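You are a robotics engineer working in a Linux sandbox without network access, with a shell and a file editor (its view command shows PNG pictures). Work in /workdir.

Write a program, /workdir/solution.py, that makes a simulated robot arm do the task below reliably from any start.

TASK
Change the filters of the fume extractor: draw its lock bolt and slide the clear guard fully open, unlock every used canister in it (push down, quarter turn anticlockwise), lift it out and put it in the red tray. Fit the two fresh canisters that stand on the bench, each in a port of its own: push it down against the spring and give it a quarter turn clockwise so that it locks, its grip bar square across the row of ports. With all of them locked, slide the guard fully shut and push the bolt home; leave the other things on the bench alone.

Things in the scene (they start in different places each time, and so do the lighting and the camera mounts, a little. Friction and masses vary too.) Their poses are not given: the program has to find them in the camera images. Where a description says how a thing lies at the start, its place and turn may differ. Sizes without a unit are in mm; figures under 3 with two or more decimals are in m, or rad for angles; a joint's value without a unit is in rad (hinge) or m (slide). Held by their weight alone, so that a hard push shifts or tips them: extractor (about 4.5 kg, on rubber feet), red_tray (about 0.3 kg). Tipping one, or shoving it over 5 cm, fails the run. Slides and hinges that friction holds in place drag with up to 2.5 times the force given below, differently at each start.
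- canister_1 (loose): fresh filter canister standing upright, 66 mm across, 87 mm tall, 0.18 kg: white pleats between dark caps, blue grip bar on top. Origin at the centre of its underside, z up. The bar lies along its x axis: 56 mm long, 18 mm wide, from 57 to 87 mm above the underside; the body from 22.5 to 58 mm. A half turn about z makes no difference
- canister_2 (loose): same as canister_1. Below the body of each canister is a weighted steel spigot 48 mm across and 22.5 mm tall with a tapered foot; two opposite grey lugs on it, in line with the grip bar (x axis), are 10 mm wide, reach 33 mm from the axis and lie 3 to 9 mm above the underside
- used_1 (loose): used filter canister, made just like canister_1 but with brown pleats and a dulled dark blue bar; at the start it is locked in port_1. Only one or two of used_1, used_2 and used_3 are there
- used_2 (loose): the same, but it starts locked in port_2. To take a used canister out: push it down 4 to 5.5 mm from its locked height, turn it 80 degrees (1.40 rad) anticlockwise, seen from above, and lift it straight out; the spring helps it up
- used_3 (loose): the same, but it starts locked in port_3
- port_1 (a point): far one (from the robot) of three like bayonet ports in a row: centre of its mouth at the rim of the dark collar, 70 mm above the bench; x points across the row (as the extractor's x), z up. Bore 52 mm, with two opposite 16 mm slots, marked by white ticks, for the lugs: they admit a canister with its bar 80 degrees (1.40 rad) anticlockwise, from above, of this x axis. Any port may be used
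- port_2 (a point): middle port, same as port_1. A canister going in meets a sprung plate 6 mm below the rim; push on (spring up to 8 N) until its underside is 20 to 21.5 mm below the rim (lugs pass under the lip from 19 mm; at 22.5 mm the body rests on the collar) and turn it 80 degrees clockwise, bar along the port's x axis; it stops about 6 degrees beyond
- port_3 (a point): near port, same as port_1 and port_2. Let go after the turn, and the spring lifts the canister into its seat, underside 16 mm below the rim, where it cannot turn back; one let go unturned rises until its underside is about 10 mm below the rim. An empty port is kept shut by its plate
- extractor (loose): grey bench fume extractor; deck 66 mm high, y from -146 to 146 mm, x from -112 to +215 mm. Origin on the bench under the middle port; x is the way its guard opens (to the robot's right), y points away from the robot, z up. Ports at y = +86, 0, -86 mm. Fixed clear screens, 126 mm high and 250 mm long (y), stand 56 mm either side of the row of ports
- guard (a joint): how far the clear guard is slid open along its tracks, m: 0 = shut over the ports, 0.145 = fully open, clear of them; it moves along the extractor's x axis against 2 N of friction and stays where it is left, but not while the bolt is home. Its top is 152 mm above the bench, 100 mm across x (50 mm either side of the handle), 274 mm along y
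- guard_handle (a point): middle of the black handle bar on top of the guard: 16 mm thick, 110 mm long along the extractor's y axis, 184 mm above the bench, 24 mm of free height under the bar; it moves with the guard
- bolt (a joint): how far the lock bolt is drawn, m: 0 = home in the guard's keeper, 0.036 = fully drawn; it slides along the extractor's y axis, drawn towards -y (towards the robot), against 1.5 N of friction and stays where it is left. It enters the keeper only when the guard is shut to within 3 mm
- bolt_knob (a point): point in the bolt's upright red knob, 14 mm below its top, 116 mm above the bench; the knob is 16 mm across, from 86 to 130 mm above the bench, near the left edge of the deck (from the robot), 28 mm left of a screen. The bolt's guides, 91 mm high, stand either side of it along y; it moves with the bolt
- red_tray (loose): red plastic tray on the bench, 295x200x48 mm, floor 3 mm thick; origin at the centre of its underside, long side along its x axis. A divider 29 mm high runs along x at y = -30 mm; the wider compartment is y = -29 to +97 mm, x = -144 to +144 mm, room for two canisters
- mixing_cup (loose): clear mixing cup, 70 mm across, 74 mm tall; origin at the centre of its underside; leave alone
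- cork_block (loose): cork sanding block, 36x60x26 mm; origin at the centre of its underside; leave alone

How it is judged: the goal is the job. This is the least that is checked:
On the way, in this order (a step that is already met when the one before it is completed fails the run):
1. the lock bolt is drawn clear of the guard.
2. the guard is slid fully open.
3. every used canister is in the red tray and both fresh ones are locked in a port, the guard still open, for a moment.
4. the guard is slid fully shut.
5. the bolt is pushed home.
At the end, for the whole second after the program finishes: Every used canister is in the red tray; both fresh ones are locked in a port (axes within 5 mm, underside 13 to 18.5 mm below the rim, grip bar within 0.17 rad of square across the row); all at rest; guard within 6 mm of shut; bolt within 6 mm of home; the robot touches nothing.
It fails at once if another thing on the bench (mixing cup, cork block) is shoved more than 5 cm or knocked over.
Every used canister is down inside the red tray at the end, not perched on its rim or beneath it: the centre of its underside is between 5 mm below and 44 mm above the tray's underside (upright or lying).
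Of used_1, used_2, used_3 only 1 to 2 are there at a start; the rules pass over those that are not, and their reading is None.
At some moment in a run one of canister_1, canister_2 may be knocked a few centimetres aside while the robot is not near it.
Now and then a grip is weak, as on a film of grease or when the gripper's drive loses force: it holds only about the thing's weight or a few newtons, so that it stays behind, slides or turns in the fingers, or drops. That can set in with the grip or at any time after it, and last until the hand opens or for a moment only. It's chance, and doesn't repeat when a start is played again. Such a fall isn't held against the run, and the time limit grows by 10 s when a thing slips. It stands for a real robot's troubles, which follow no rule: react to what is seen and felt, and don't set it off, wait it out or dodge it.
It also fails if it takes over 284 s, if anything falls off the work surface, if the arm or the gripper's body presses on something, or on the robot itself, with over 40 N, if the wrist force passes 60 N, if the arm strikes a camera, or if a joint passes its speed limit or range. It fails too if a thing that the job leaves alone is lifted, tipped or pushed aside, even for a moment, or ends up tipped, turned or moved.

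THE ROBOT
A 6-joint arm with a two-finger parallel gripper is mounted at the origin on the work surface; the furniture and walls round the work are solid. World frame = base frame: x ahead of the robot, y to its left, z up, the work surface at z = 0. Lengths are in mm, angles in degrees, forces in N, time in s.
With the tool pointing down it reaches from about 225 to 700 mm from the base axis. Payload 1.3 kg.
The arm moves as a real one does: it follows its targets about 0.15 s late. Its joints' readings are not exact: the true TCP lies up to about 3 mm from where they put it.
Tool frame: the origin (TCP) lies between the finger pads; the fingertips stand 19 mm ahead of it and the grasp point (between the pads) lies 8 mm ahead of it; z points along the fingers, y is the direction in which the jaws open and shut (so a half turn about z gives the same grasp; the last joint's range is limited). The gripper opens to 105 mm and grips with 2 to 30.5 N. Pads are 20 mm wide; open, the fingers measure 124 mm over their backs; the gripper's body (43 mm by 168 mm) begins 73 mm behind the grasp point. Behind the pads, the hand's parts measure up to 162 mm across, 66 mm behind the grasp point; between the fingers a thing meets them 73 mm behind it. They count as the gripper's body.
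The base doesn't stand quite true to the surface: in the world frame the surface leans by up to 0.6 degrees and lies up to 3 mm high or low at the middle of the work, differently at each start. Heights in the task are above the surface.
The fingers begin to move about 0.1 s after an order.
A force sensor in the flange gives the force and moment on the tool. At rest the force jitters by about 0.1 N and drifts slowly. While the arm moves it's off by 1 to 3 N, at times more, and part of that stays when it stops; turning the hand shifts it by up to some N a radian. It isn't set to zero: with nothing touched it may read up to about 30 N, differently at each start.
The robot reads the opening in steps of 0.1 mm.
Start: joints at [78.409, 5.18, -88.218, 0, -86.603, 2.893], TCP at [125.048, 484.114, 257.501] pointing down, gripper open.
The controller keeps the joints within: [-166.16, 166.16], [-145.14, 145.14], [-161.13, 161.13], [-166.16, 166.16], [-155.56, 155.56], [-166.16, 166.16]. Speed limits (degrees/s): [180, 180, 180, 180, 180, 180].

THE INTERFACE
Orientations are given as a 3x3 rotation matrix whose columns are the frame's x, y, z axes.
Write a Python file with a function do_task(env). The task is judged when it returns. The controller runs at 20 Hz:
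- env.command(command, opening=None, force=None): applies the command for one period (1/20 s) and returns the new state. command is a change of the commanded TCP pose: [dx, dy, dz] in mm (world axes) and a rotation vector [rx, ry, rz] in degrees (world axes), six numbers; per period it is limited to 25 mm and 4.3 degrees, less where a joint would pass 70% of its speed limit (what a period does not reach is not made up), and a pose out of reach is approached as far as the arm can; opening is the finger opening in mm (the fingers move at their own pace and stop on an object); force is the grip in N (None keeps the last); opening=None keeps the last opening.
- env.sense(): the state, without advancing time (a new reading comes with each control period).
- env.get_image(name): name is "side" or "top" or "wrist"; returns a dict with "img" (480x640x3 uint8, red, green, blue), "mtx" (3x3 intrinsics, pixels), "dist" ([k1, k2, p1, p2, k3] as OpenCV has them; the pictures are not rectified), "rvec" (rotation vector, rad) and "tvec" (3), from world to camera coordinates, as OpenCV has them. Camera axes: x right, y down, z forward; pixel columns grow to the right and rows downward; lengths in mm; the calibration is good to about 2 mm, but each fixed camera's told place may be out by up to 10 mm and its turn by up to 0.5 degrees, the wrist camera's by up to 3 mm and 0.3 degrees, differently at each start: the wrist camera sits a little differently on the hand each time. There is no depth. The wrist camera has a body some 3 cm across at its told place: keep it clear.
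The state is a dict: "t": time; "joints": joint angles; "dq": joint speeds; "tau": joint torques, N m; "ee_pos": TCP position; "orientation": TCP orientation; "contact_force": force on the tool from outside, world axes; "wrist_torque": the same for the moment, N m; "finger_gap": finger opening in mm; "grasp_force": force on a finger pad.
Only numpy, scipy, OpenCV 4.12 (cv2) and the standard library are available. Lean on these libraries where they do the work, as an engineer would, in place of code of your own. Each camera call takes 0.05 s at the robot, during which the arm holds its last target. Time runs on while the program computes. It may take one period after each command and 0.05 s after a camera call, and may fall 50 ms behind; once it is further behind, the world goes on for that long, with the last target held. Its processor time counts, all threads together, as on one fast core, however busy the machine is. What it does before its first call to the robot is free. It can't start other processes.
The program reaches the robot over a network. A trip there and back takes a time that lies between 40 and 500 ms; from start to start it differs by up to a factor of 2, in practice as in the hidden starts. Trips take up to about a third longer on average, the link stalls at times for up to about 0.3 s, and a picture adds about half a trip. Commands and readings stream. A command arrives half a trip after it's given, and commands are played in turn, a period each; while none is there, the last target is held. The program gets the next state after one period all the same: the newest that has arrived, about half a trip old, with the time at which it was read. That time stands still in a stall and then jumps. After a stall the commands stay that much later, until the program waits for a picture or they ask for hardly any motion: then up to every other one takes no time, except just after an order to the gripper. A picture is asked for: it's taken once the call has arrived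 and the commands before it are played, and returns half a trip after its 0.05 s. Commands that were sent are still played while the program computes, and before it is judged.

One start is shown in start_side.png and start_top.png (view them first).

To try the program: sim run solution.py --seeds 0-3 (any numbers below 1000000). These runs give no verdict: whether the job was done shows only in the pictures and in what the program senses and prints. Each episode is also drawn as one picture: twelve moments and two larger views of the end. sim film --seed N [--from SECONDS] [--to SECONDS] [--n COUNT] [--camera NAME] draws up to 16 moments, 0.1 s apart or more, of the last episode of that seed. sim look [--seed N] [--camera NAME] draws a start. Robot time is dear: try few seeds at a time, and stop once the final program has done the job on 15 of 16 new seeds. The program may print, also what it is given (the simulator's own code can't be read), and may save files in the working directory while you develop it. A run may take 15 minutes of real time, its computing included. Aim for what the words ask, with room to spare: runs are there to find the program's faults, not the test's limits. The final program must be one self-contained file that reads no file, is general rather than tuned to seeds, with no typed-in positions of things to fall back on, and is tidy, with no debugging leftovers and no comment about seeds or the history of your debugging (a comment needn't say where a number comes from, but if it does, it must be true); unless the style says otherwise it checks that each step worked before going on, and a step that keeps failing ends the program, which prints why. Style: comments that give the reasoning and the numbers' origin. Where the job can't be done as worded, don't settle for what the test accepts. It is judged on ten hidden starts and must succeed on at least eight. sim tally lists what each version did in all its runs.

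View /workdir/start_side.png

View /workdir/start_top.png

```bash
cd /workdir; ls -la; sim --help; sim run --help; sim look --help; sim film --help; nproc; python3 -V
```

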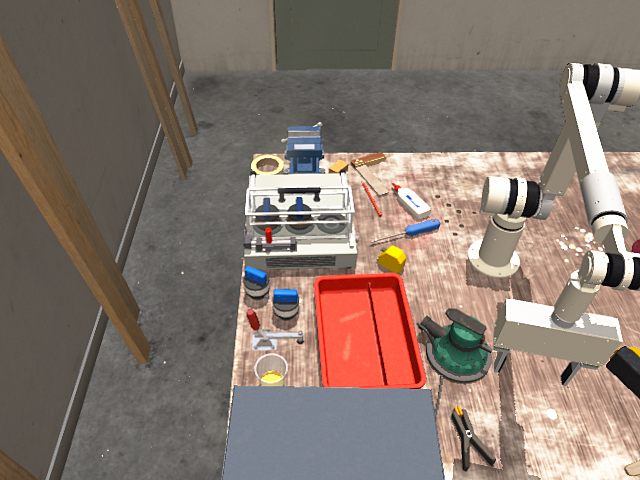

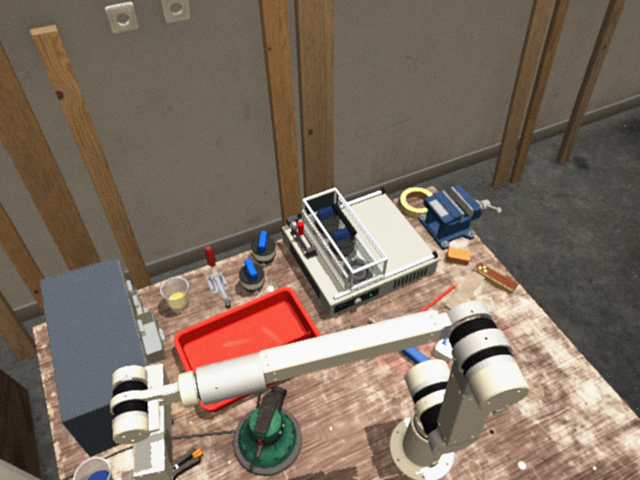

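```text
total 1036
drwxr-xr-x  3 agent agent   4096 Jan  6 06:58 .
drwxr-xr-x 23 root  root    4096 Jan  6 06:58 ..
drwxr-xr-x  2 agent agent   4096 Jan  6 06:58 pics
-rw-r--r--  1 agent agent 489431 Jan  1  1970 start_side.png
-rw-r--r--  1 agent agent 554155 Jan  1  1970 start_top.png
usage: sim [-h] {run,look,film,tally} ...

positional arguments:
  {run,look,film,tally}

options:
  -h, --help            show this help message and exit
usage: sim run [-h] [--seeds SEEDS] [--film] program

positional arguments:
  program

options:
  -h, --help     show this help message and exit
  --seeds SEEDS
  --film
usage: sim look [-h] [--seed SEED] [--camera CAMERA]

options:
  -h, --help       show this help message and exit
  --seed SEED
  --camera CAMERA
usage: sim film [-h] [--seed SEED] [--from START] [--to STOP] [--n N]
                [--camera CAMERA]

options:
  -h, --help       show this help message and exit
  --seed SEED
  --from START
  --to STOP
  --n N
  --camera CAMERA
4
Python 3.13.15
```

```bash
cd /workdir; for s in 0 1 2 3 4 5; do sim look --seed $s; done; sim look --seed 0 --camera wrist; ls pics; python3 -c "import cv2,scipy,numpy;print(cv2.__version__,scipy.__version__,numpy.__version__)"; python3 -c "import matplotlib"
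```

```text
picture: /workdir/pics/look_1.png
picture: /workdir/pics/look_2.png
picture: /workdir/pics/look_3.png
picture: /workdir/pics/look_4.png
picture: /workdir/pics/look_5.png
picture: /workdir/pics/look_6.png
picture: /workdir/pics/look_7.png
look_1.png
look_2.png
look_3.png
look_4.png
look_5.png
look_6.png
look_7.png
4.12.0 1.16.1 2.3.5
Traceback (most recent call last):
  File "<string>", line 1, in <module>
    import matplotlib
ModuleNotFoundError: No module named 'matplotlib'
```

View /workdir/pics/look_1.png

View /workdir/pics/look_2.png

View /workdir/pics/look_7.png

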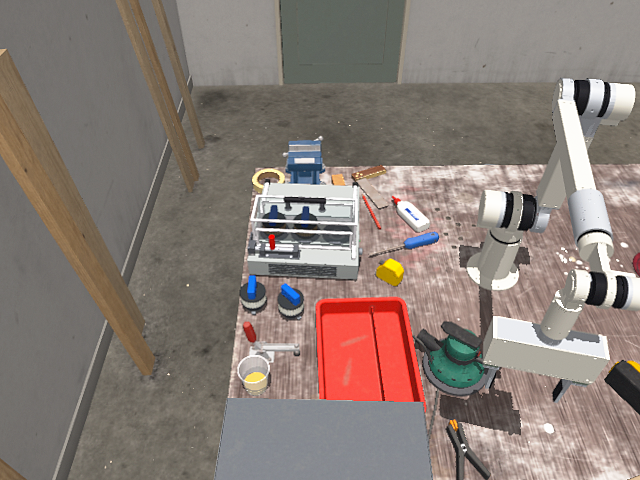

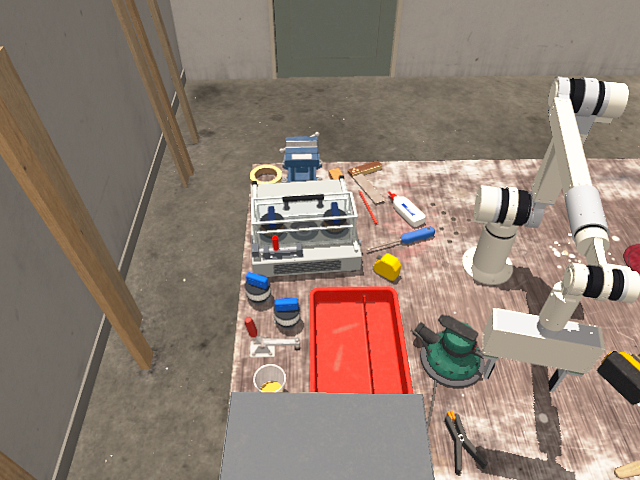

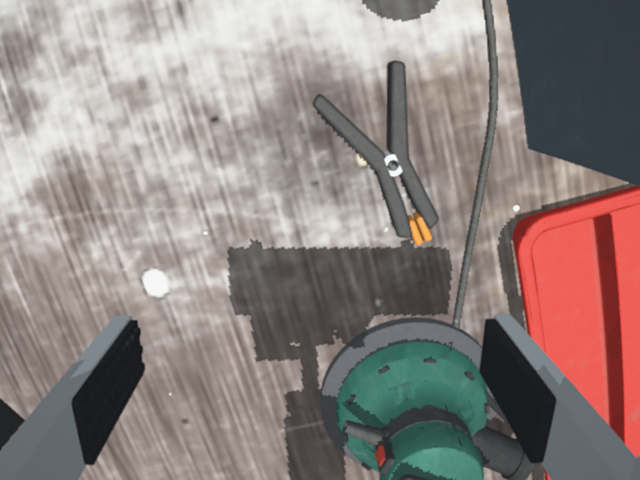

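```bash
cd /workdir; mkdir -p d; cat > probe.py <<'E'
import numpy as np, cv2, pickle, time
np.set_printoptions(precision=3,suppress=True)
def do_task(env):
    s=env.sense(); print(s)
    out={}
    for n in ['side','top','wrist']:
        im=env.get_image(n); out[n]=im
        R=cv2.Rodrigues(np.array(im['rvec'],float))[0]; c=-R.T@np.ravel(im['tvec'])
        print(n,im.keys(),im['mtx'],im['dist'],R.T,c, env.sense()['t'])
    Rt=np.array(s['orientation']); print('cam in tool',Rt.T@R.T,Rt.T@(c-s['ee_pos']))
    pickle.dump((s,out),open('d/p0.pkl','wb'))
    for i in range(30):
        s=env.command([0,0,5 if i<10 else 0,0,0,0]); print(s['t'],s['ee_pos'],s['contact_force'])
E
sim run probe.py --seeds 0; python3 - <<'E'
import cv2,numpy as np
ims=[cv2.imread(f'pics/look_{i}.png')[120:440,200:470] for i in range(1,7)]
cv2.imwrite('d/v.png',cv2.resize(np.vstack([np.hstack(ims[:3]),np.hstack(ims[3:])]),None,fx=1.7,fy=1.7,interpolation=cv2.INTER_CUBIC))
E
```

View /workdir/d/v.png

```text
seed 0: ran (3.23 s)
  peaks (forces smoothed over 0.04 s; joint_speed as a share of its limit): {'wrist_N': 0.45, 'joint_speed': 0.07}
  printed:
    {'t': 0.0, 'joints': array([ 78.409,   5.21 , -88.224,   0.007, -86.602,   2.892]), 'dq': array([ 0.053, -0.018, -0.087, -0.04 , -0.04 , -0.004]), 'tau': array([-0.001, -9.215, 10.166, -0.338, -0.008,  0.003]), 'ee_pos': array([125.02 , 484.11 , 257.182]), 'orientation': array([[ 0.25 ,  0.968, -0.   ],
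           [ 0.968, -0.25 , -0.001],
           [-0.001, -0.   , -1.   ]]), 'contact_force': array([  6.04 ,  11.514, -19.28 ]), 'wrist_torque': array([ 0.298, -0.37 , -0.127]), 'grasp_force': 0.0, 'finger_gap': 105.10499999999999}
    side dict_keys(['img', 'mtx', 'dist', 'rvec', 'tvec']) [[519.431   0.    309.873]
     [  0.    519.431 233.236]
     [  0.      0.      1.   ]] [-0.036  0.     0.     0.     0.   ] [[-1.     0.005  0.003]
     [ 0.001  0.705 -0.71 ]
     [-0.006 -0.71  -0.705]] [ 485.19   929.248 1062.466] 0.1083
    top dict_keys(['img', 'mtx', 'dist', 'rvec', 'tvec']) [[561.266   0.    319.509]
     [  0.    561.266 239.812]
     [  0.      0.      1.   ]] [0.058 0.    0.    0.    0.   ] [[-0.447 -0.701  0.555]
     [-0.894  0.351 -0.277]
     [-0.    -0.62  -0.784]] [-275.402  403.995 1242.267] 0.2417
    wrist dict_keys(['img', 'mtx', 'dist', 'rvec', 'tvec']) [[524.686   0.    311.469]
     [  0.    524.686 239.193]
     [  0.      0.      1.   ]] [-0.158  0.     0.     0.     0.   ] [[ 0.968 -0.239 -0.072]
     [-0.25  -0.929 -0.273]
     [-0.001  0.283 -0.959]] [144.855 556.348 383.079] 0.375
    cam in tool [[ 0.    -0.959 -0.282]
     [ 1.     0.    -0.001]
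     [ 0.001 -0.282  0.959]] [  74.821    1.127 -125.945]
    0.425 [125.018 484.133 257.215] [  5.942  11.483 -19.258]
    0.475 [125.011 484.138 257.216] [  6.065  11.299 -19.605]
    0.525 [125.037 484.178 257.585] [  5.975  11.555 -20.166]
    0.575 [124.99  483.954 259.387] [  5.744  11.928 -20.66 ]
    0.625 [124.988 483.988 262.686] [  5.651  11.552 -20.061]
    0.675 [125.024 484.186 266.891] [  5.33   11.846 -19.546]
    0.725 [125.067 484.384 271.55 ] [  5.697  11.334 -19.952]
    0.775 [125.084 484.519 276.363] [  5.218  11.813 -19.454]
    0.825 [125.105 484.567 281.267] [  5.57   11.571 -19.459]
    0.875 [125.109 484.544 286.311] [  5.899  11.724 -19.689]
    0.925 [125.087 484.5   291.544] [  6.008  11.458 -20.192]
    0.975 [125.09  484.46  296.793] [  5.67   11.605 -19.845]
    1.025 [125.127 484.631 301.615] [  7.029  12.073 -19.368]
    1.075 [125.147 484.752 304.9  ] [  5.676  11.786 -19.029]
    1.125 [125.13  484.653 306.487] [  5.802  11.664 -19.435]
    1.175 [125.07  484.432 307.001] [  6.028  11.242 -19.733]
    1.225 [125.039 484.218 307.105] [  6.207  11.502 -19.448]
    1.275 [125.011 484.077 307.083] [  6.138  11.46  -19.503]
    1.325 [124.997 484.006 307.091] [  6.009  11.513 -19.631]
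    1.375 [124.974 483.973 307.091] [  6.236  11.518 -19.556]
    1.425 [124.98  483.954 307.093] [  6.05   11.889 -19.639]
    1.475 [124.983 483.958 307.125] [  5.894  11.548 -19.839]
    1.525 [125.003 484.027 307.253] [  5.804  11.61  -19.392]
    1.575 [125.021 484.08  307.361] [  6.141  11.79  -19.438]
    1.625 [125.016 484.103 307.414] [  5.986  11.598 -19.205]
    1.675 [125.006 484.113 307.436] [  5.928  11.646 -19.463]
    1.725 [125.03  484.117 307.45 ] [  5.974  11.828 -19.68 ]
    1.775 [125.023 484.12  307.443] [  6.085  12.028 -19.272]
    1.825 [125.024 484.116 307.434] [  6.133  11.661 -19.392]
    1.875 [125.017 484.12  307.433] [  5.829  11.759 -19.505]
seed 0 drawn, picture: /workdir/pics/film_1_0.png
1 run
```

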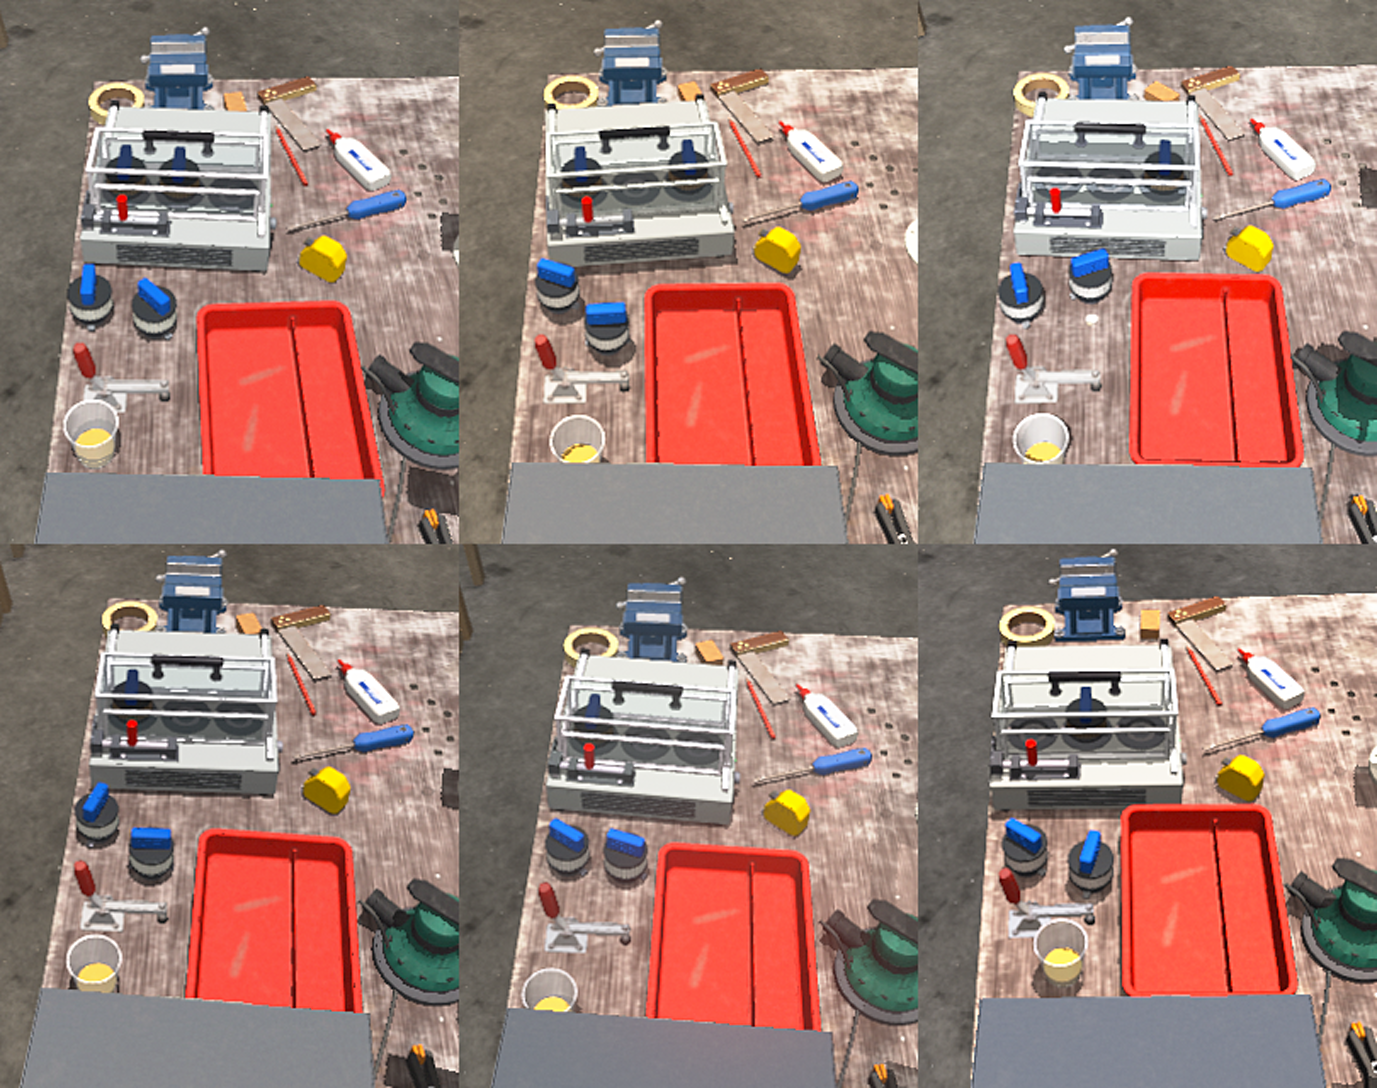

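```bash
cd /workdir; cat > u.py <<'E'
import numpy as np, cv2, pickle
np.set_printoptions(precision=2,suppress=True,linewidth=150)
def proj(im,P):
    return cv2.projectPoints(np.array(P,float).reshape(-1,3),np.array(im['rvec'],float),np.array(im['tvec'],float),np.array(im['mtx']),np.array(im['dist']))[0].reshape(-1,2)
def ray(im,uv):
    R=cv2.Rodrigues(np.array(im['rvec'],float))[0]; c=-R.T@np.ravel(im['tvec'])
    n=cv2.undistortPoints(np.array([[uv]],float),np.array(im['mtx']),np.array(im['dist']))[0,0]
    d=R.T@np.r_[n,1]; return c,d/np.linalg.norm(d)
def back(im,uv,z):
    c,d=ray(im,uv); return c+d*(z-c[2])/d[2]
def tri(obs):
    A=0;b=0
    for im,uv in obs:
        c,d=ray(im,uv);M=np.eye(3)-np.outer(d,d);A=A+M;b=b+M@c
    return np.linalg.solve(A,b)
def ortho(im,z,x0,x1,y0,y1,s=1,grid=50):
    X,Y=np.meshgrid(np.arange(x1,x0,-1/s),np.arange(y1,y0,-1/s),indexing='ij')
    uv=proj(im,np.stack([X,Y,0*X+z],-1)).reshape(*X.shape,2).astype('f')
    o=cv2.remap(im['img'][...,::-1],uv[...,0],uv[...,1],cv2.INTER_CUBIC)
    if grid:
      for x in range(-1000,1000,grid):
        r=int((x1-x)*s);cv2.line(o,(0,r),(12,r),(0,255,255));cv2.putText(o,str(x),(14,r+4),0,.4,(0,255,255))
        r=int((y1-x)*s);cv2.line(o,(r,0),(r,12),(0,255,255));cv2.putText(o,str(x),(r-12,24),0,.4,(0,255,255))
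    return o
E
python3 - <<'E'
from u import *
s,o=pickle.load(open('d/p0.pkl','rb'))
cv2.imwrite('d/v.png',np.vstack([ortho(o[n],30,100,750,-450,650,1.1) for n in ['side','top']]))
cv2.imwrite('d/v2.png',cv2.resize(o['top']['img'][150:480,20:520,::-1],None,fx=2.6,fy=2.6,interpolation=cv2.INTER_CUBIC))
E
```

View /workdir/d/v.png

View /workdir/d/v2.png

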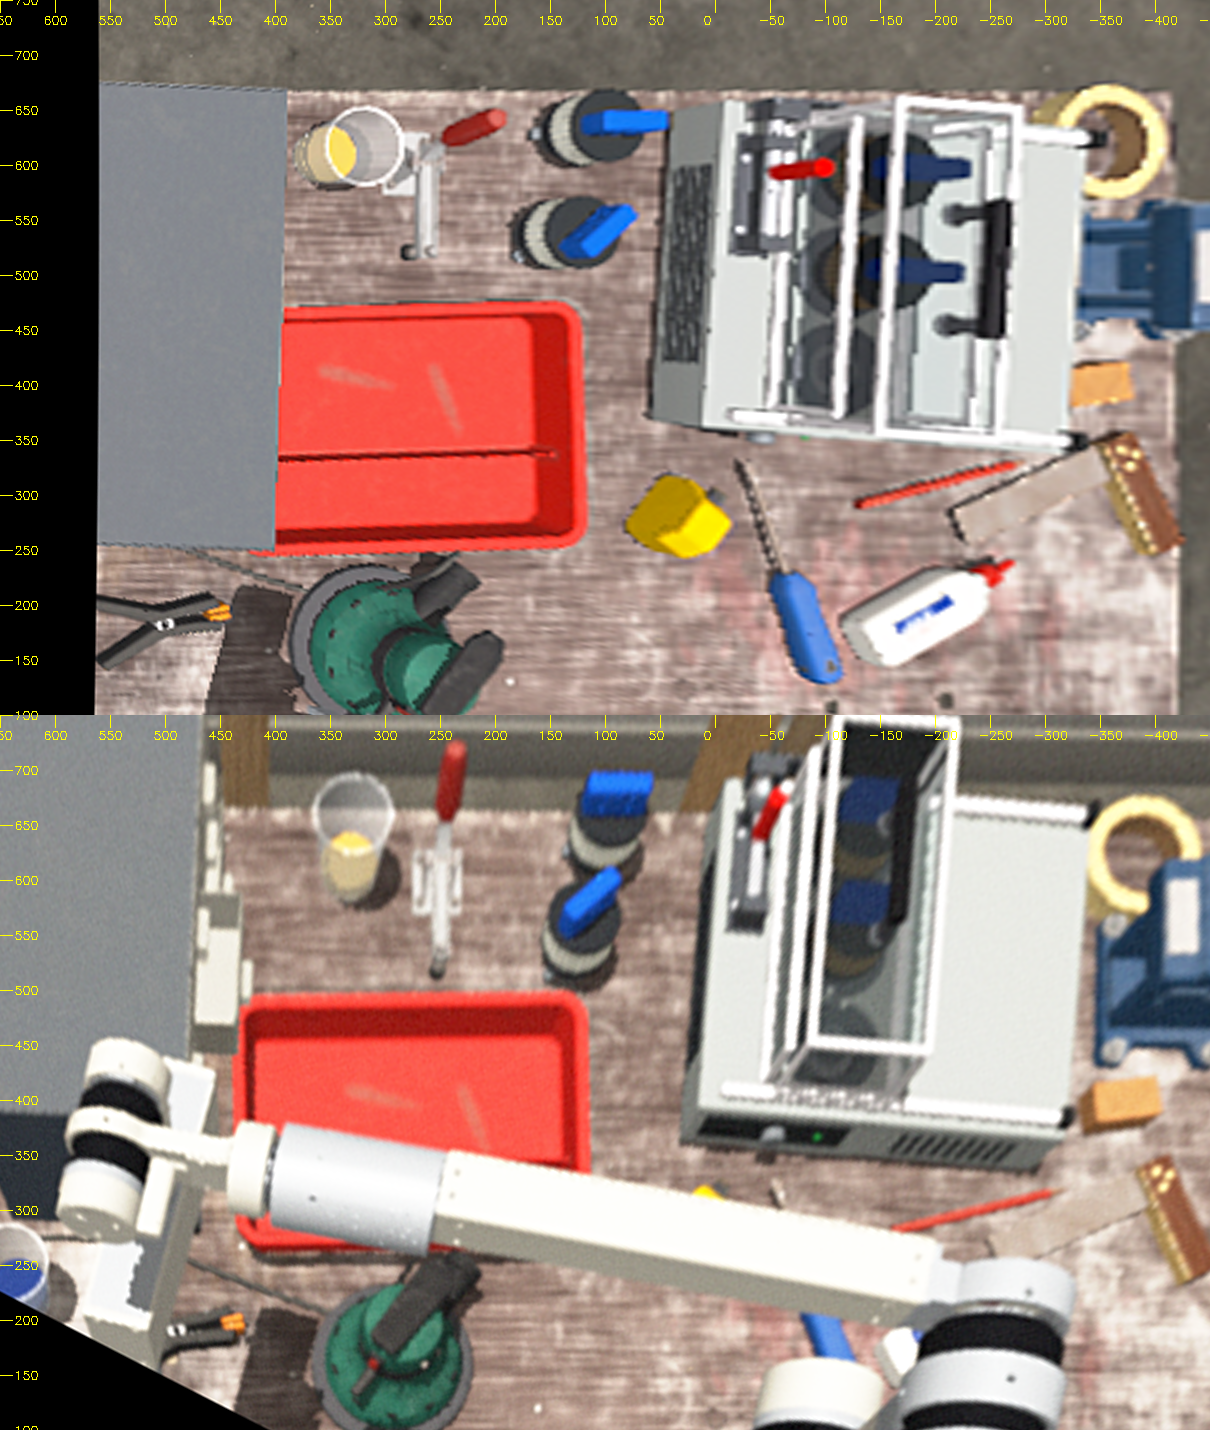

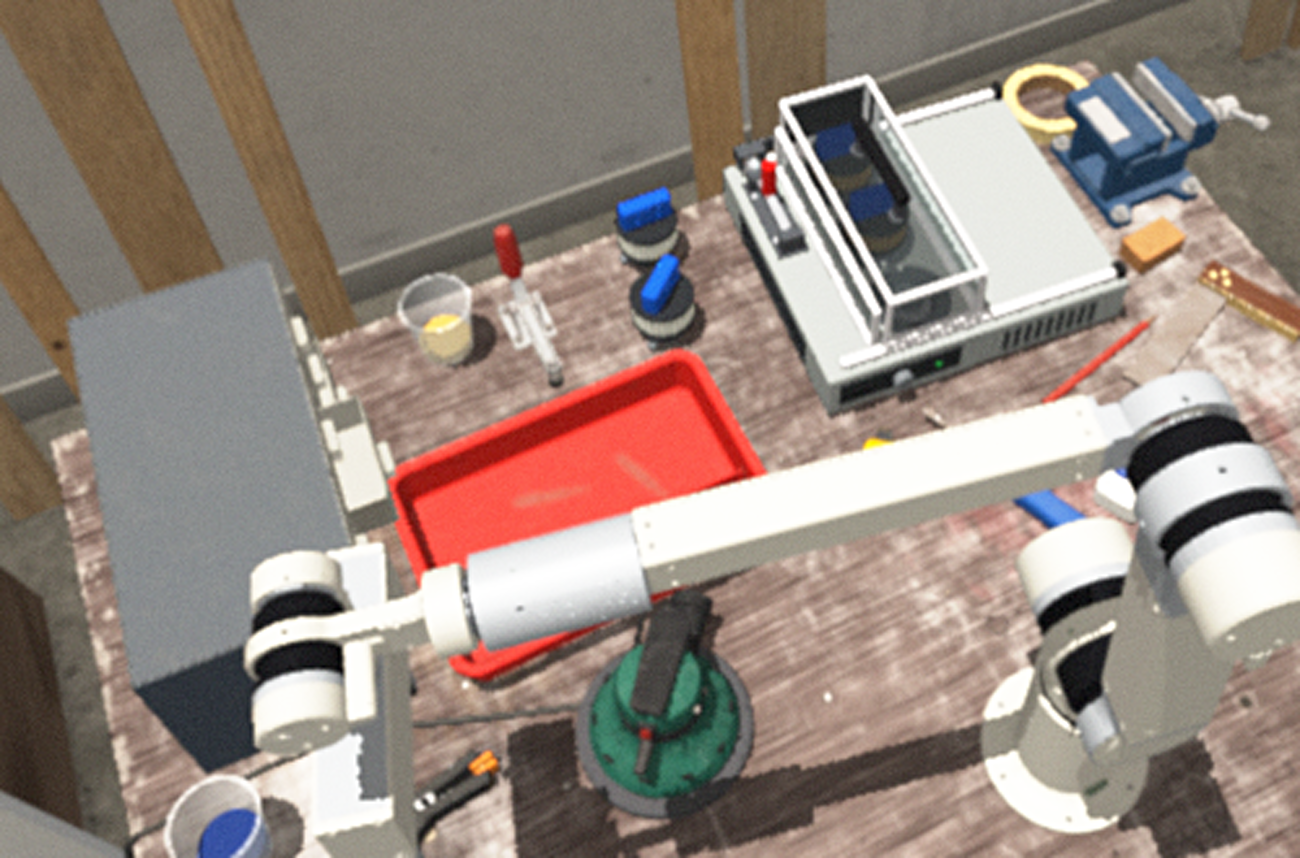

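```bash
cd /workdir; cat > probe.py <<'E'
import numpy as np, cv2, pickle, time
from scipy.spatial.transform import Rotation as Rot
np.set_printoptions(precision=2,suppress=True)
def down(y): return Rot.from_euler('z',y,degrees=True)*Rot.from_euler('x',180,degrees=True)
def do_task(env):
    s=env.sense(); P=np.array(s['ee_pos']); R=Rot.from_matrix(s['orientation'])
    def go(p,y,v=250):
        nonlocal P,R
        p=np.array(p,float); rv=(down(y)*R.inv()).as_rotvec(degrees=True)
        n=int(max(np.linalg.norm(p-P)/v,np.linalg.norm(rv)/50,.3)*1.5*20)
        u=np.linspace(0,1,n+1);u=np.diff(u*u*(3-2*u))
        for k in u: env.command(np.r_[(p-P)*k,rv*k])
        P=p;R=down(y)
        for i in range(16): s=env.command(np.zeros(6))
        print(s['t'],p,s['ee_pos']-p,(Rot.from_matrix(s['orientation'])*R.inv()).as_rotvec(degrees=True),s['joints'],s['contact_force'])
    out=[]
    def snap(n='wrist'):
        im=env.get_image(n); out.append((env.sense(),im))
    go([250,330,330],45);snap()
    go([400,200,330],0);snap();snap('side');snap('top')
    go([500,-80,330],0);snap()
    go([500,-80,250],0);snap()
    go([500,-80,250],-90);snap()
    go([560,-20,230],-90);snap()
    go([560,-20,230],0);snap()
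    go([560,-20,230],90);snap()
    go([580,110,230],0);snap()
    go([580,110,150],0);snap()
    pickle.dump(out,open('d/p1.pkl','wb'))
E
sim run probe.py --seeds 0; python3 - <<'E'
from u import *
o=pickle.load(open('d/p1.pkl','rb'))
ims=[i['img'][...,::-1] for s,i in o]
cv2.imwrite('d/v.png',np.vstack([np.hstack(ims[0:2]),np.hstack(ims[2:4]),np.hstack(ims[4:6])]))
cv2.imwrite('d/v2.png',np.vstack([np.hstack(ims[6:8]),np.hstack(ims[8:10]),np.hstack(ims[10:12])]))
E
```

View /workdir/d/v.png

View /workdir/d/v2.png

```text
seed 0: ran (27.34 s)
  peaks (forces smoothed over 0.04 s; joint_speed as a share of its limit): {'wrist_N': 1.12, 'joint_speed': 0.32}
  printed:
    2.025 [250. 330. 330.] [-0.2  -0.18 -0.38] [-0.05  0.02  0.01] [ 56.36  -9.62 -93.82  -0.01 -95.85  11.35] [  9.84  10.38 -19.8 ]
    4.3083 [400. 200. 330.] [ 0.   -0.01  0.35] [-0.02 -0.04  0.01] [ 29.82  -3.85 -88.44  -0.04 -95.38  29.81] [ 12.6    4.19 -19.8 ]
    7.2583 [500. -80. 330.] [0.03 0.09 0.32] [-0.   -0.04  0.01] [ -6.23   6.51 -77.91   0.   -95.54  -6.23] [ 12.27   4.56 -19.45]
    8.65 [500. -80. 250.] [ 0.15 -0.    0.17] [-0.   -0.02 -0.  ] [ -6.23   6.38 -87.83   0.   -85.77  -6.23] [ 12.75   3.79 -19.24]
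    12.2333 [500. -80. 250.] [-0.06 -0.11  0.33] [-0.03 -0.02 -0.02] [ -6.23   6.34 -87.85  -0.03 -85.78  83.79] [  5.24  -4.46 -19.31]
    13.6833 [560. -20. 230.] [-0.06 -0.18  0.39] [-0.05  0.01 -0.01] [  0.54  16.11 -79.18  -0.05 -84.71  90.56] [  4.71  -4.77 -19.29]
    17.275 [560. -20. 230.] [0.23 0.15 0.29] [-0.01 -0.04  0.01] [  0.55  16.13 -79.17  -0.01 -84.66   0.54] [ 12.63   4.33 -19.62]
    20.9 [560. -20. 230.] [0.13 0.35 0.28] [ 0.04 -0.02  0.04] [  0.55  16.13 -79.17   0.04 -84.68 -89.49] [  3.98  11.6  -19.4 ]
    24.4917 [580. 110. 230.] [0.   0.03 0.29] [ 0.   -0.03 -0.  ] [ 13.19  21.47 -72.62  -0.01 -85.87  13.2 ] [ 13.03   3.96 -19.56]
    25.8833 [580. 110. 150.] [0.16 0.   0.59] [-0.   -0.07  0.  ] [ 13.19  23.64 -79.7   -0.02 -76.6   13.2 ] [ 12.79   4.22 -18.84]
seed 0 drawn, picture: /workdir/pics/film_2_0.png
1 run
```

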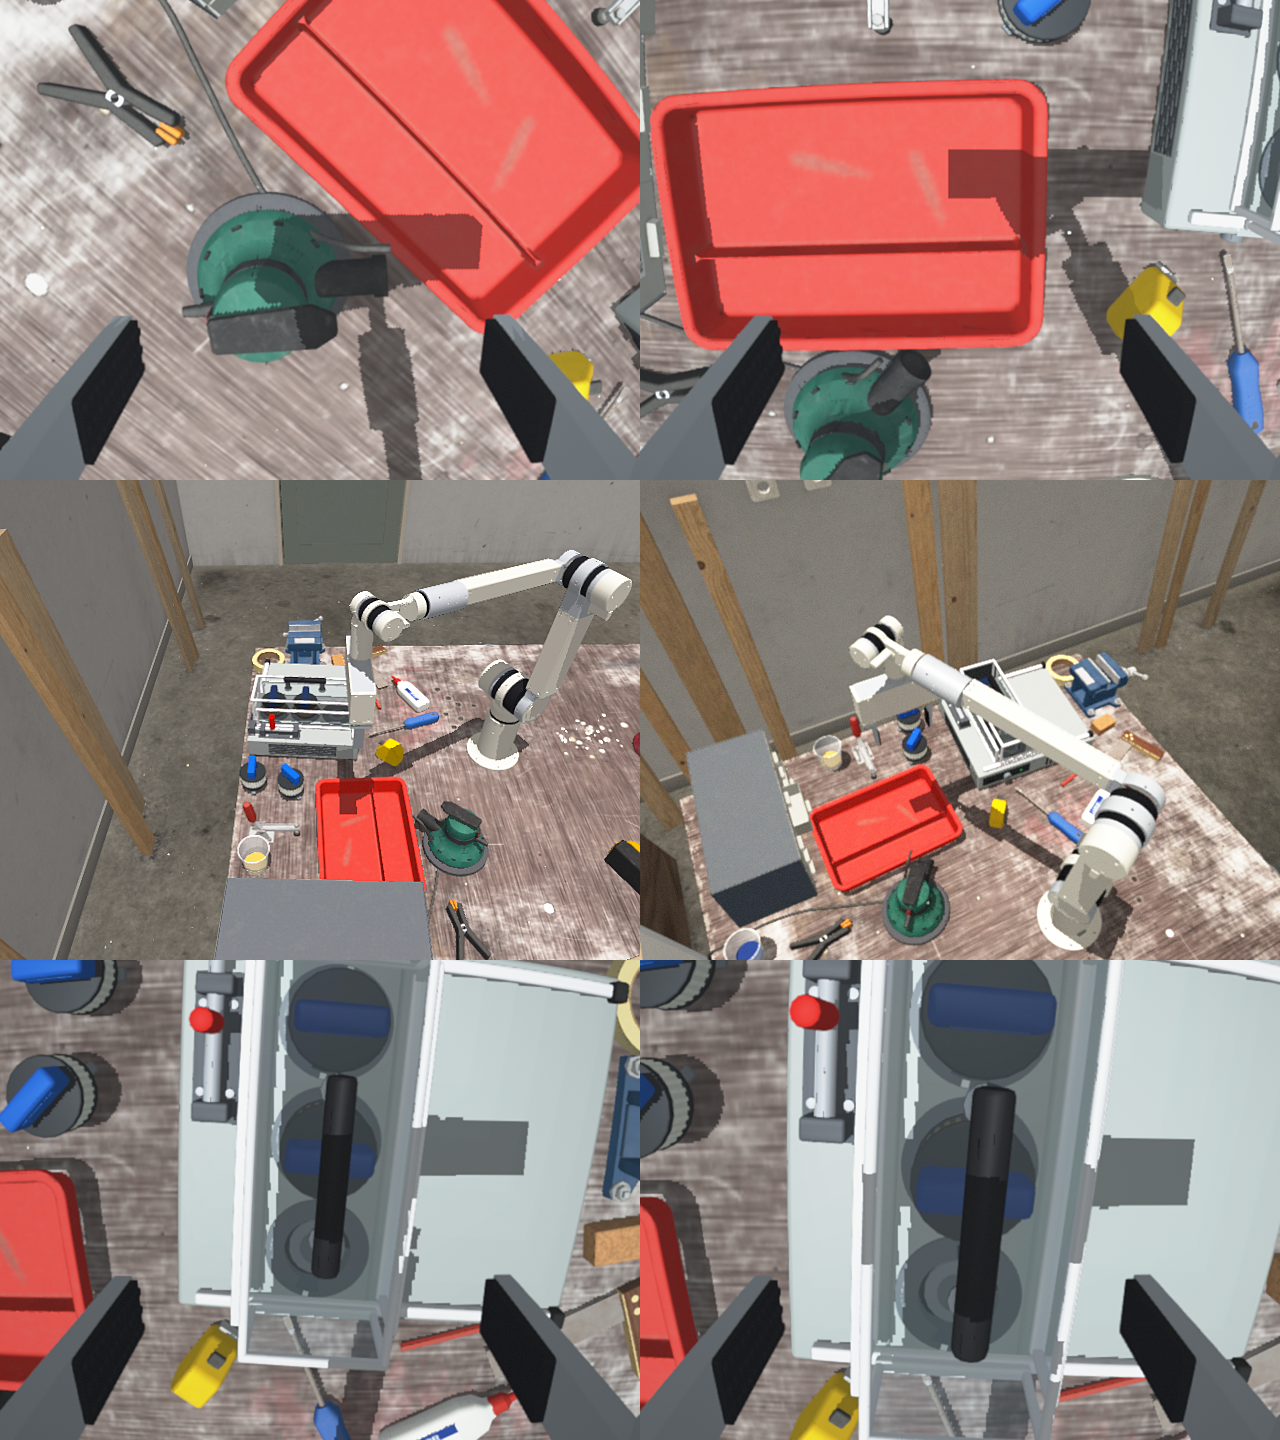

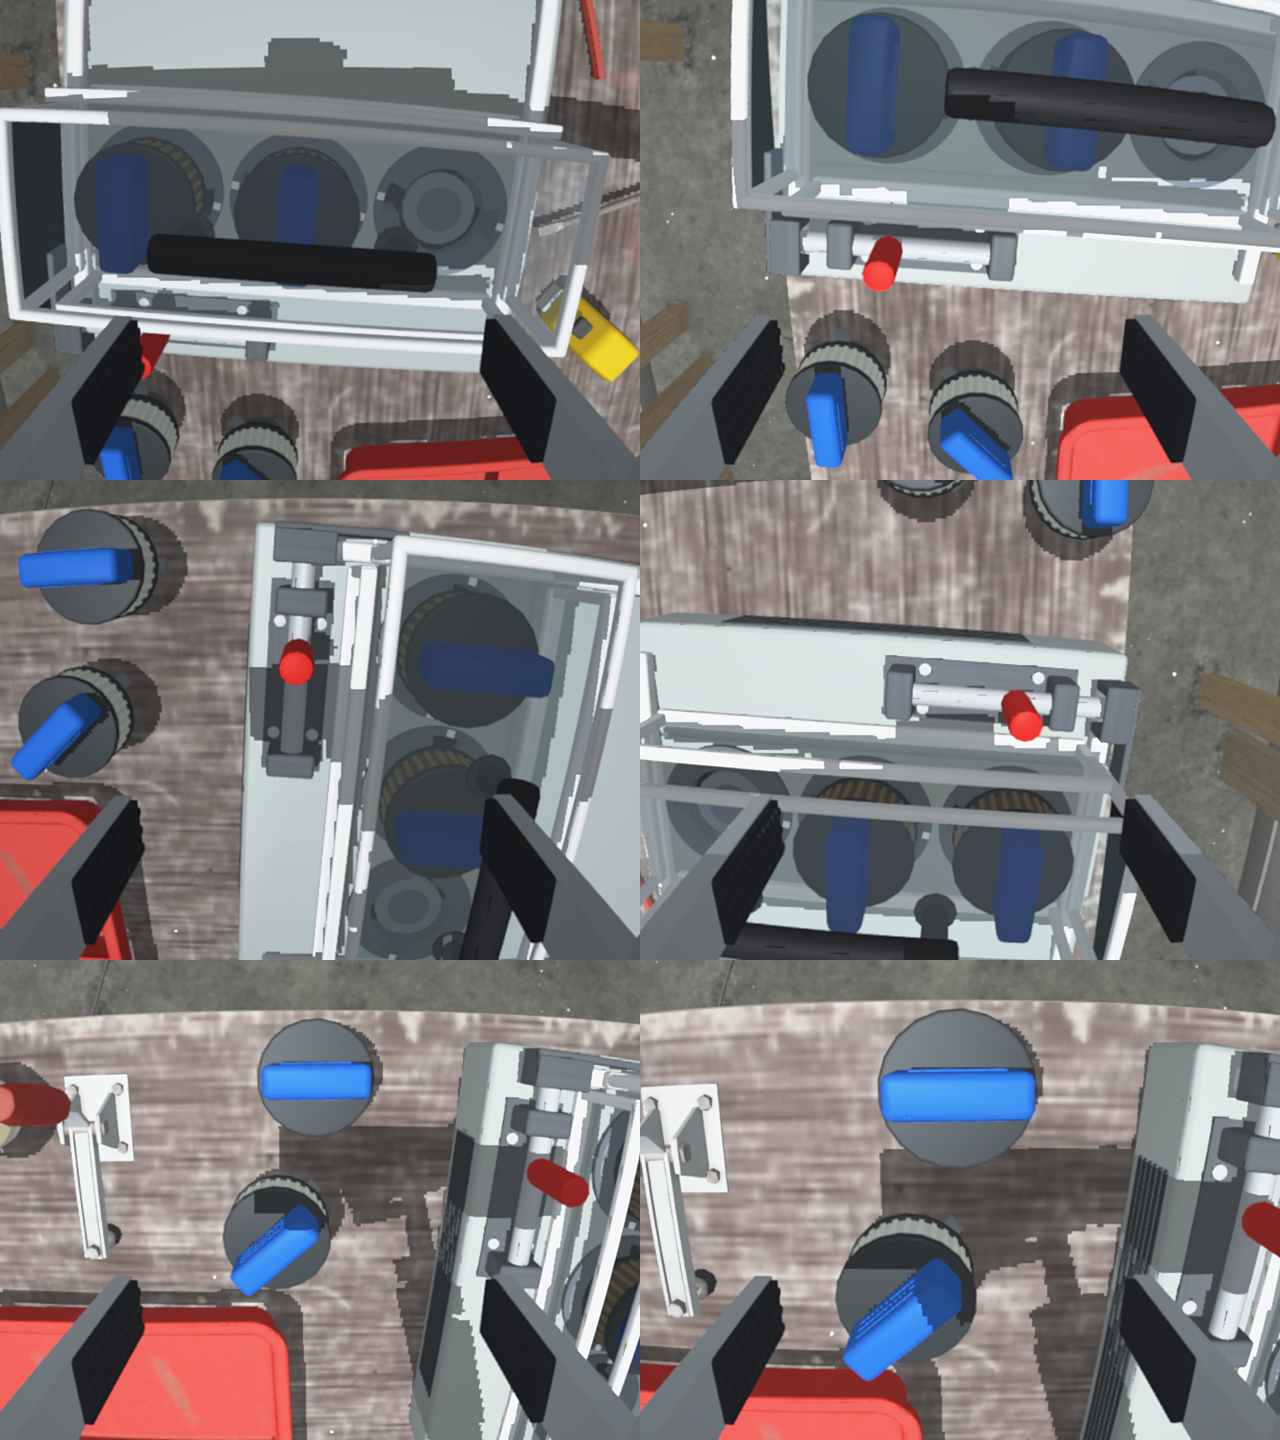

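```bash
cd /workdir; cat > t1.py <<'E'
from u import *
from scipy.optimize import least_squares
from scipy.spatial.transform import Rotation as Rot
o=pickle.load(open('d/p1.pkl','rb'))
ims=[i for s,i in o]
print(tri([(ims[4],(203,60)),(ims[5],(166,50)),(ims[7],(238,276)),(ims[8],(296,188)),(ims[9],(386,245))]))
print(tri([(ims[4],(343,120)),(ims[5],(354,133)),(ims[6],(150,258))]),tri([(ims[4],(325,315)),(ims[5],(330,395)),(ims[6],(436,272))]))
print('port3',back(ims[6],(440,208),70),back(ims[6],(375,208),70),back(ims[6],(507,208),70))
print('can',tri([(ims[10],(316,120)),(ims[11],(318,137))]))
for k,pts in [(8,[(296,188),(300,160),(70,85),(480,185),(500,330),(255,400),(80,130),(450,160)]),(10,[(30,140),(550,220),(316,120),(316,160),(150,430)]),(5,[(345,200),(340,330),(350,50),(300,230)]),(2,[(272,242),(249,330),(375,330),(305,199),(253,292),(420,243),(275,220)])]:
    im=ims[k]['img'];h=cv2.cvtColor(im,cv2.COLOR_RGB2HSV)
    for x,y in pts: print(k,(x,y),im[y,x],h[y,x])
E
python3 t1.py
cat > probe.py <<'E'
import numpy as np, cv2, pickle, os
def do_task(env):
    s=env.sense()
    out={n:env.get_image(n) for n in ['side','top','wrist']}
    im=out['wrist'];R=cv2.Rodrigues(np.array(im['rvec'],float))[0]; c=-R.T@np.ravel(im['tvec'])
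    Rt=np.array(s['orientation']); print((Rt.T@R.T)[:,2].round(4),(Rt.T@(c-s['ee_pos'])).round(2),im['mtx'].ravel().round(1),im['dist'],env.sense()['t'])
    k=len([f for f in os.listdir('d') if f.startswith('st')])
    pickle.dump((s,out),open(f'd/st{k}_{os.getpid()}_{int(abs(s["contact_force"][0])*1000)}.pkl','wb'))
E
sim run probe.py --seeds 0-11 | grep -v -e peaks -e drawn -e printed; ls d
```

```text
[592.65 -14.01 132.78]
[559.05 -95.44 196.  ] [452.56 -88.09 190.01]
port3 [421.55 -84.64  70.  ] [461.07 -84.49  70.  ] [379.53 -84.91  70.  ]
can [640.63 107.15 122.01]
8 (296, 188) [234  64  58] [  1 192 234]
8 (300, 160) [102  24  24] [  0 195 102]
8 (70, 85) [ 56 120 225] [109 192 225]
8 (480, 185) [46 63 94] [109 130  94]
8 (500, 330) [24 27 28] [98 36 28]
8 (255, 400) [189 201 201] [ 90  15 201]
8 (80, 130) [81 85 89] [105  23  89]
8 (450, 160) [57 63 66] [100  35  66]
10 (30, 140) [109  45  42] [  1 157 109]
10 (550, 220) [130  36  34] [  1 188 130]
10 (316, 120) [ 75 159 246] [105 177 246]
10 (316, 160) [103 110 115] [103  27 115]
10 (150, 430) [244 103  95] [  2 156 244]
5 (345, 200) [59 60 64] [114  20  64]
5 (340, 330) [31 31 34] [120  23  34]
5 (350, 50) [ 54  71 104] [110 123 104]
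5 (300, 230) [ 50  68 102] [110 130 102]
2 (272, 242) [176  14   8] [  1 243 176]
2 (249, 330) [150  42  32] [  3 201 150]
2 (375, 330) [255  66  51] [  2 204 255]
2 (305, 199) [61 60 63] [130  12  63]
2 (253, 292) [ 30 109 235] [108 222 235]
2 (420, 243) [ 39  81 140] [108 184 140]
2 (275, 220) [255 255 255] [  0   0 255]
seed 0: ran (1.7 s)
    [-0.282  -0.001   0.9594] [  74.82    1.13 -125.95] [524.7   0.  311.5   0.  524.7 239.2   0.    0.    1. ] [-0.15784504  0.          0.          0.          0.        ] 0.375
seed 1: ran (1.83 s)
    [-0.2821 -0.001   0.9594] [  74.8     1.13 -125.91] [524.7   0.  311.5   0.  524.7 239.2   0.    0.    1. ] [-0.15784504  0.          0.          0.          0.        ] 0.4917
seed 2: ran (1.7 s)
    [-0.282  -0.001   0.9594] [  74.82    1.14 -125.96] [524.7   0.  311.5   0.  524.7 239.2   0.    0.    1. ] [-0.15784504  0.          0.          0.          0.        ] 0.375
seed 3: ran (1.8 s)
    [-0.282  -0.001   0.9594] [  74.82    1.14 -125.97] [524.7   0.  311.5   0.  524.7 239.2   0.    0.    1. ] [-0.15784504  0.          0.          0.          0.        ] 0.4667
seed 4: ran (1.81 s)
    [-0.2821 -0.001   0.9594] [  74.8     1.14 -125.9 ] [524.7   0.  311.5   0.  524.7 239.2   0.    0.    1. ] [-0.15784504  0.          0.          0.          0.        ] 0.475
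seed 5: ran (1.66 s)
    [-0.282  -0.0011  0.9594] [  74.82    1.13 -125.95] [524.7   0.  311.5   0.  524.7 239.2   0.    0.    1. ] [-0.15784504  0.          0.          0.          0.        ] 0.3333
seed 6: ran (1.69 s)
    [-0.282  -0.001   0.9594] [  74.83    1.12 -125.95] [524.7   0.  311.5   0.  524.7 239.2   0.    0.    1. ] [-0.15784504  0.          0.          0.          0.        ] 0.3667
seed 7: ran (1.7 s)
    [-0.282  -0.0011  0.9594] [  74.82    1.12 -125.96] [524.7   0.  311.5   0.  524.7 239.2   0.    0.    1. ] [-0.15784504  0.          0.          0.          0.        ] 0.375
seed 8: ran (1.71 s)
    [-0.282  -0.001   0.9594] [  74.83    1.13 -125.97] [524.7   0.  311.5   0.  524.7 239.2   0.    0.    1. ] [-0.15784504  0.          0.          0.          0.        ] 0.3833
seed 9: ran (1.77 s)
    [-0.2821 -0.001   0.9594] [  74.81    1.15 -125.88] [524.7   0.  311.5   0.  524.7 239.2   0.    0.    1. ] [-0.15784504  0.          0.          0.          0.        ] 0.4417
seed 10: ran (1.66 s)
    [-0.282  -0.001   0.9594] [  74.82    1.14 -125.97] [524.7   0.  311.5   0.  524.7 239.2   0.    0.    1. ] [-0.15784504  0.          0.          0.          0.        ] 0.3417
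seed 11: ran (1.67 s)
    [-0.282  -0.0011  0.9594] [  74.82    1.14 -125.96] [524.7   0.  311.5   0.  524.7 239.2   0.    0.    1. ] [-0.15784504  0.          0.          0.          0.        ] 0.35
12 run
p0.pkl
p1.pkl
st0_1084_6039.pkl
st10_1154_3914.pkl
st11_1162_9015.pkl
st1_1085_452.pkl
st2_1087_5455.pkl
st3_1086_1688.pkl
st4_1111_13639.pkl
st5_1119_2595.pkl
st6_1122_5971.pkl
st7_1125_3232.pkl
st8_1143_259.pkl
st9_1146_5984.pkl
v.png
v2.png
```

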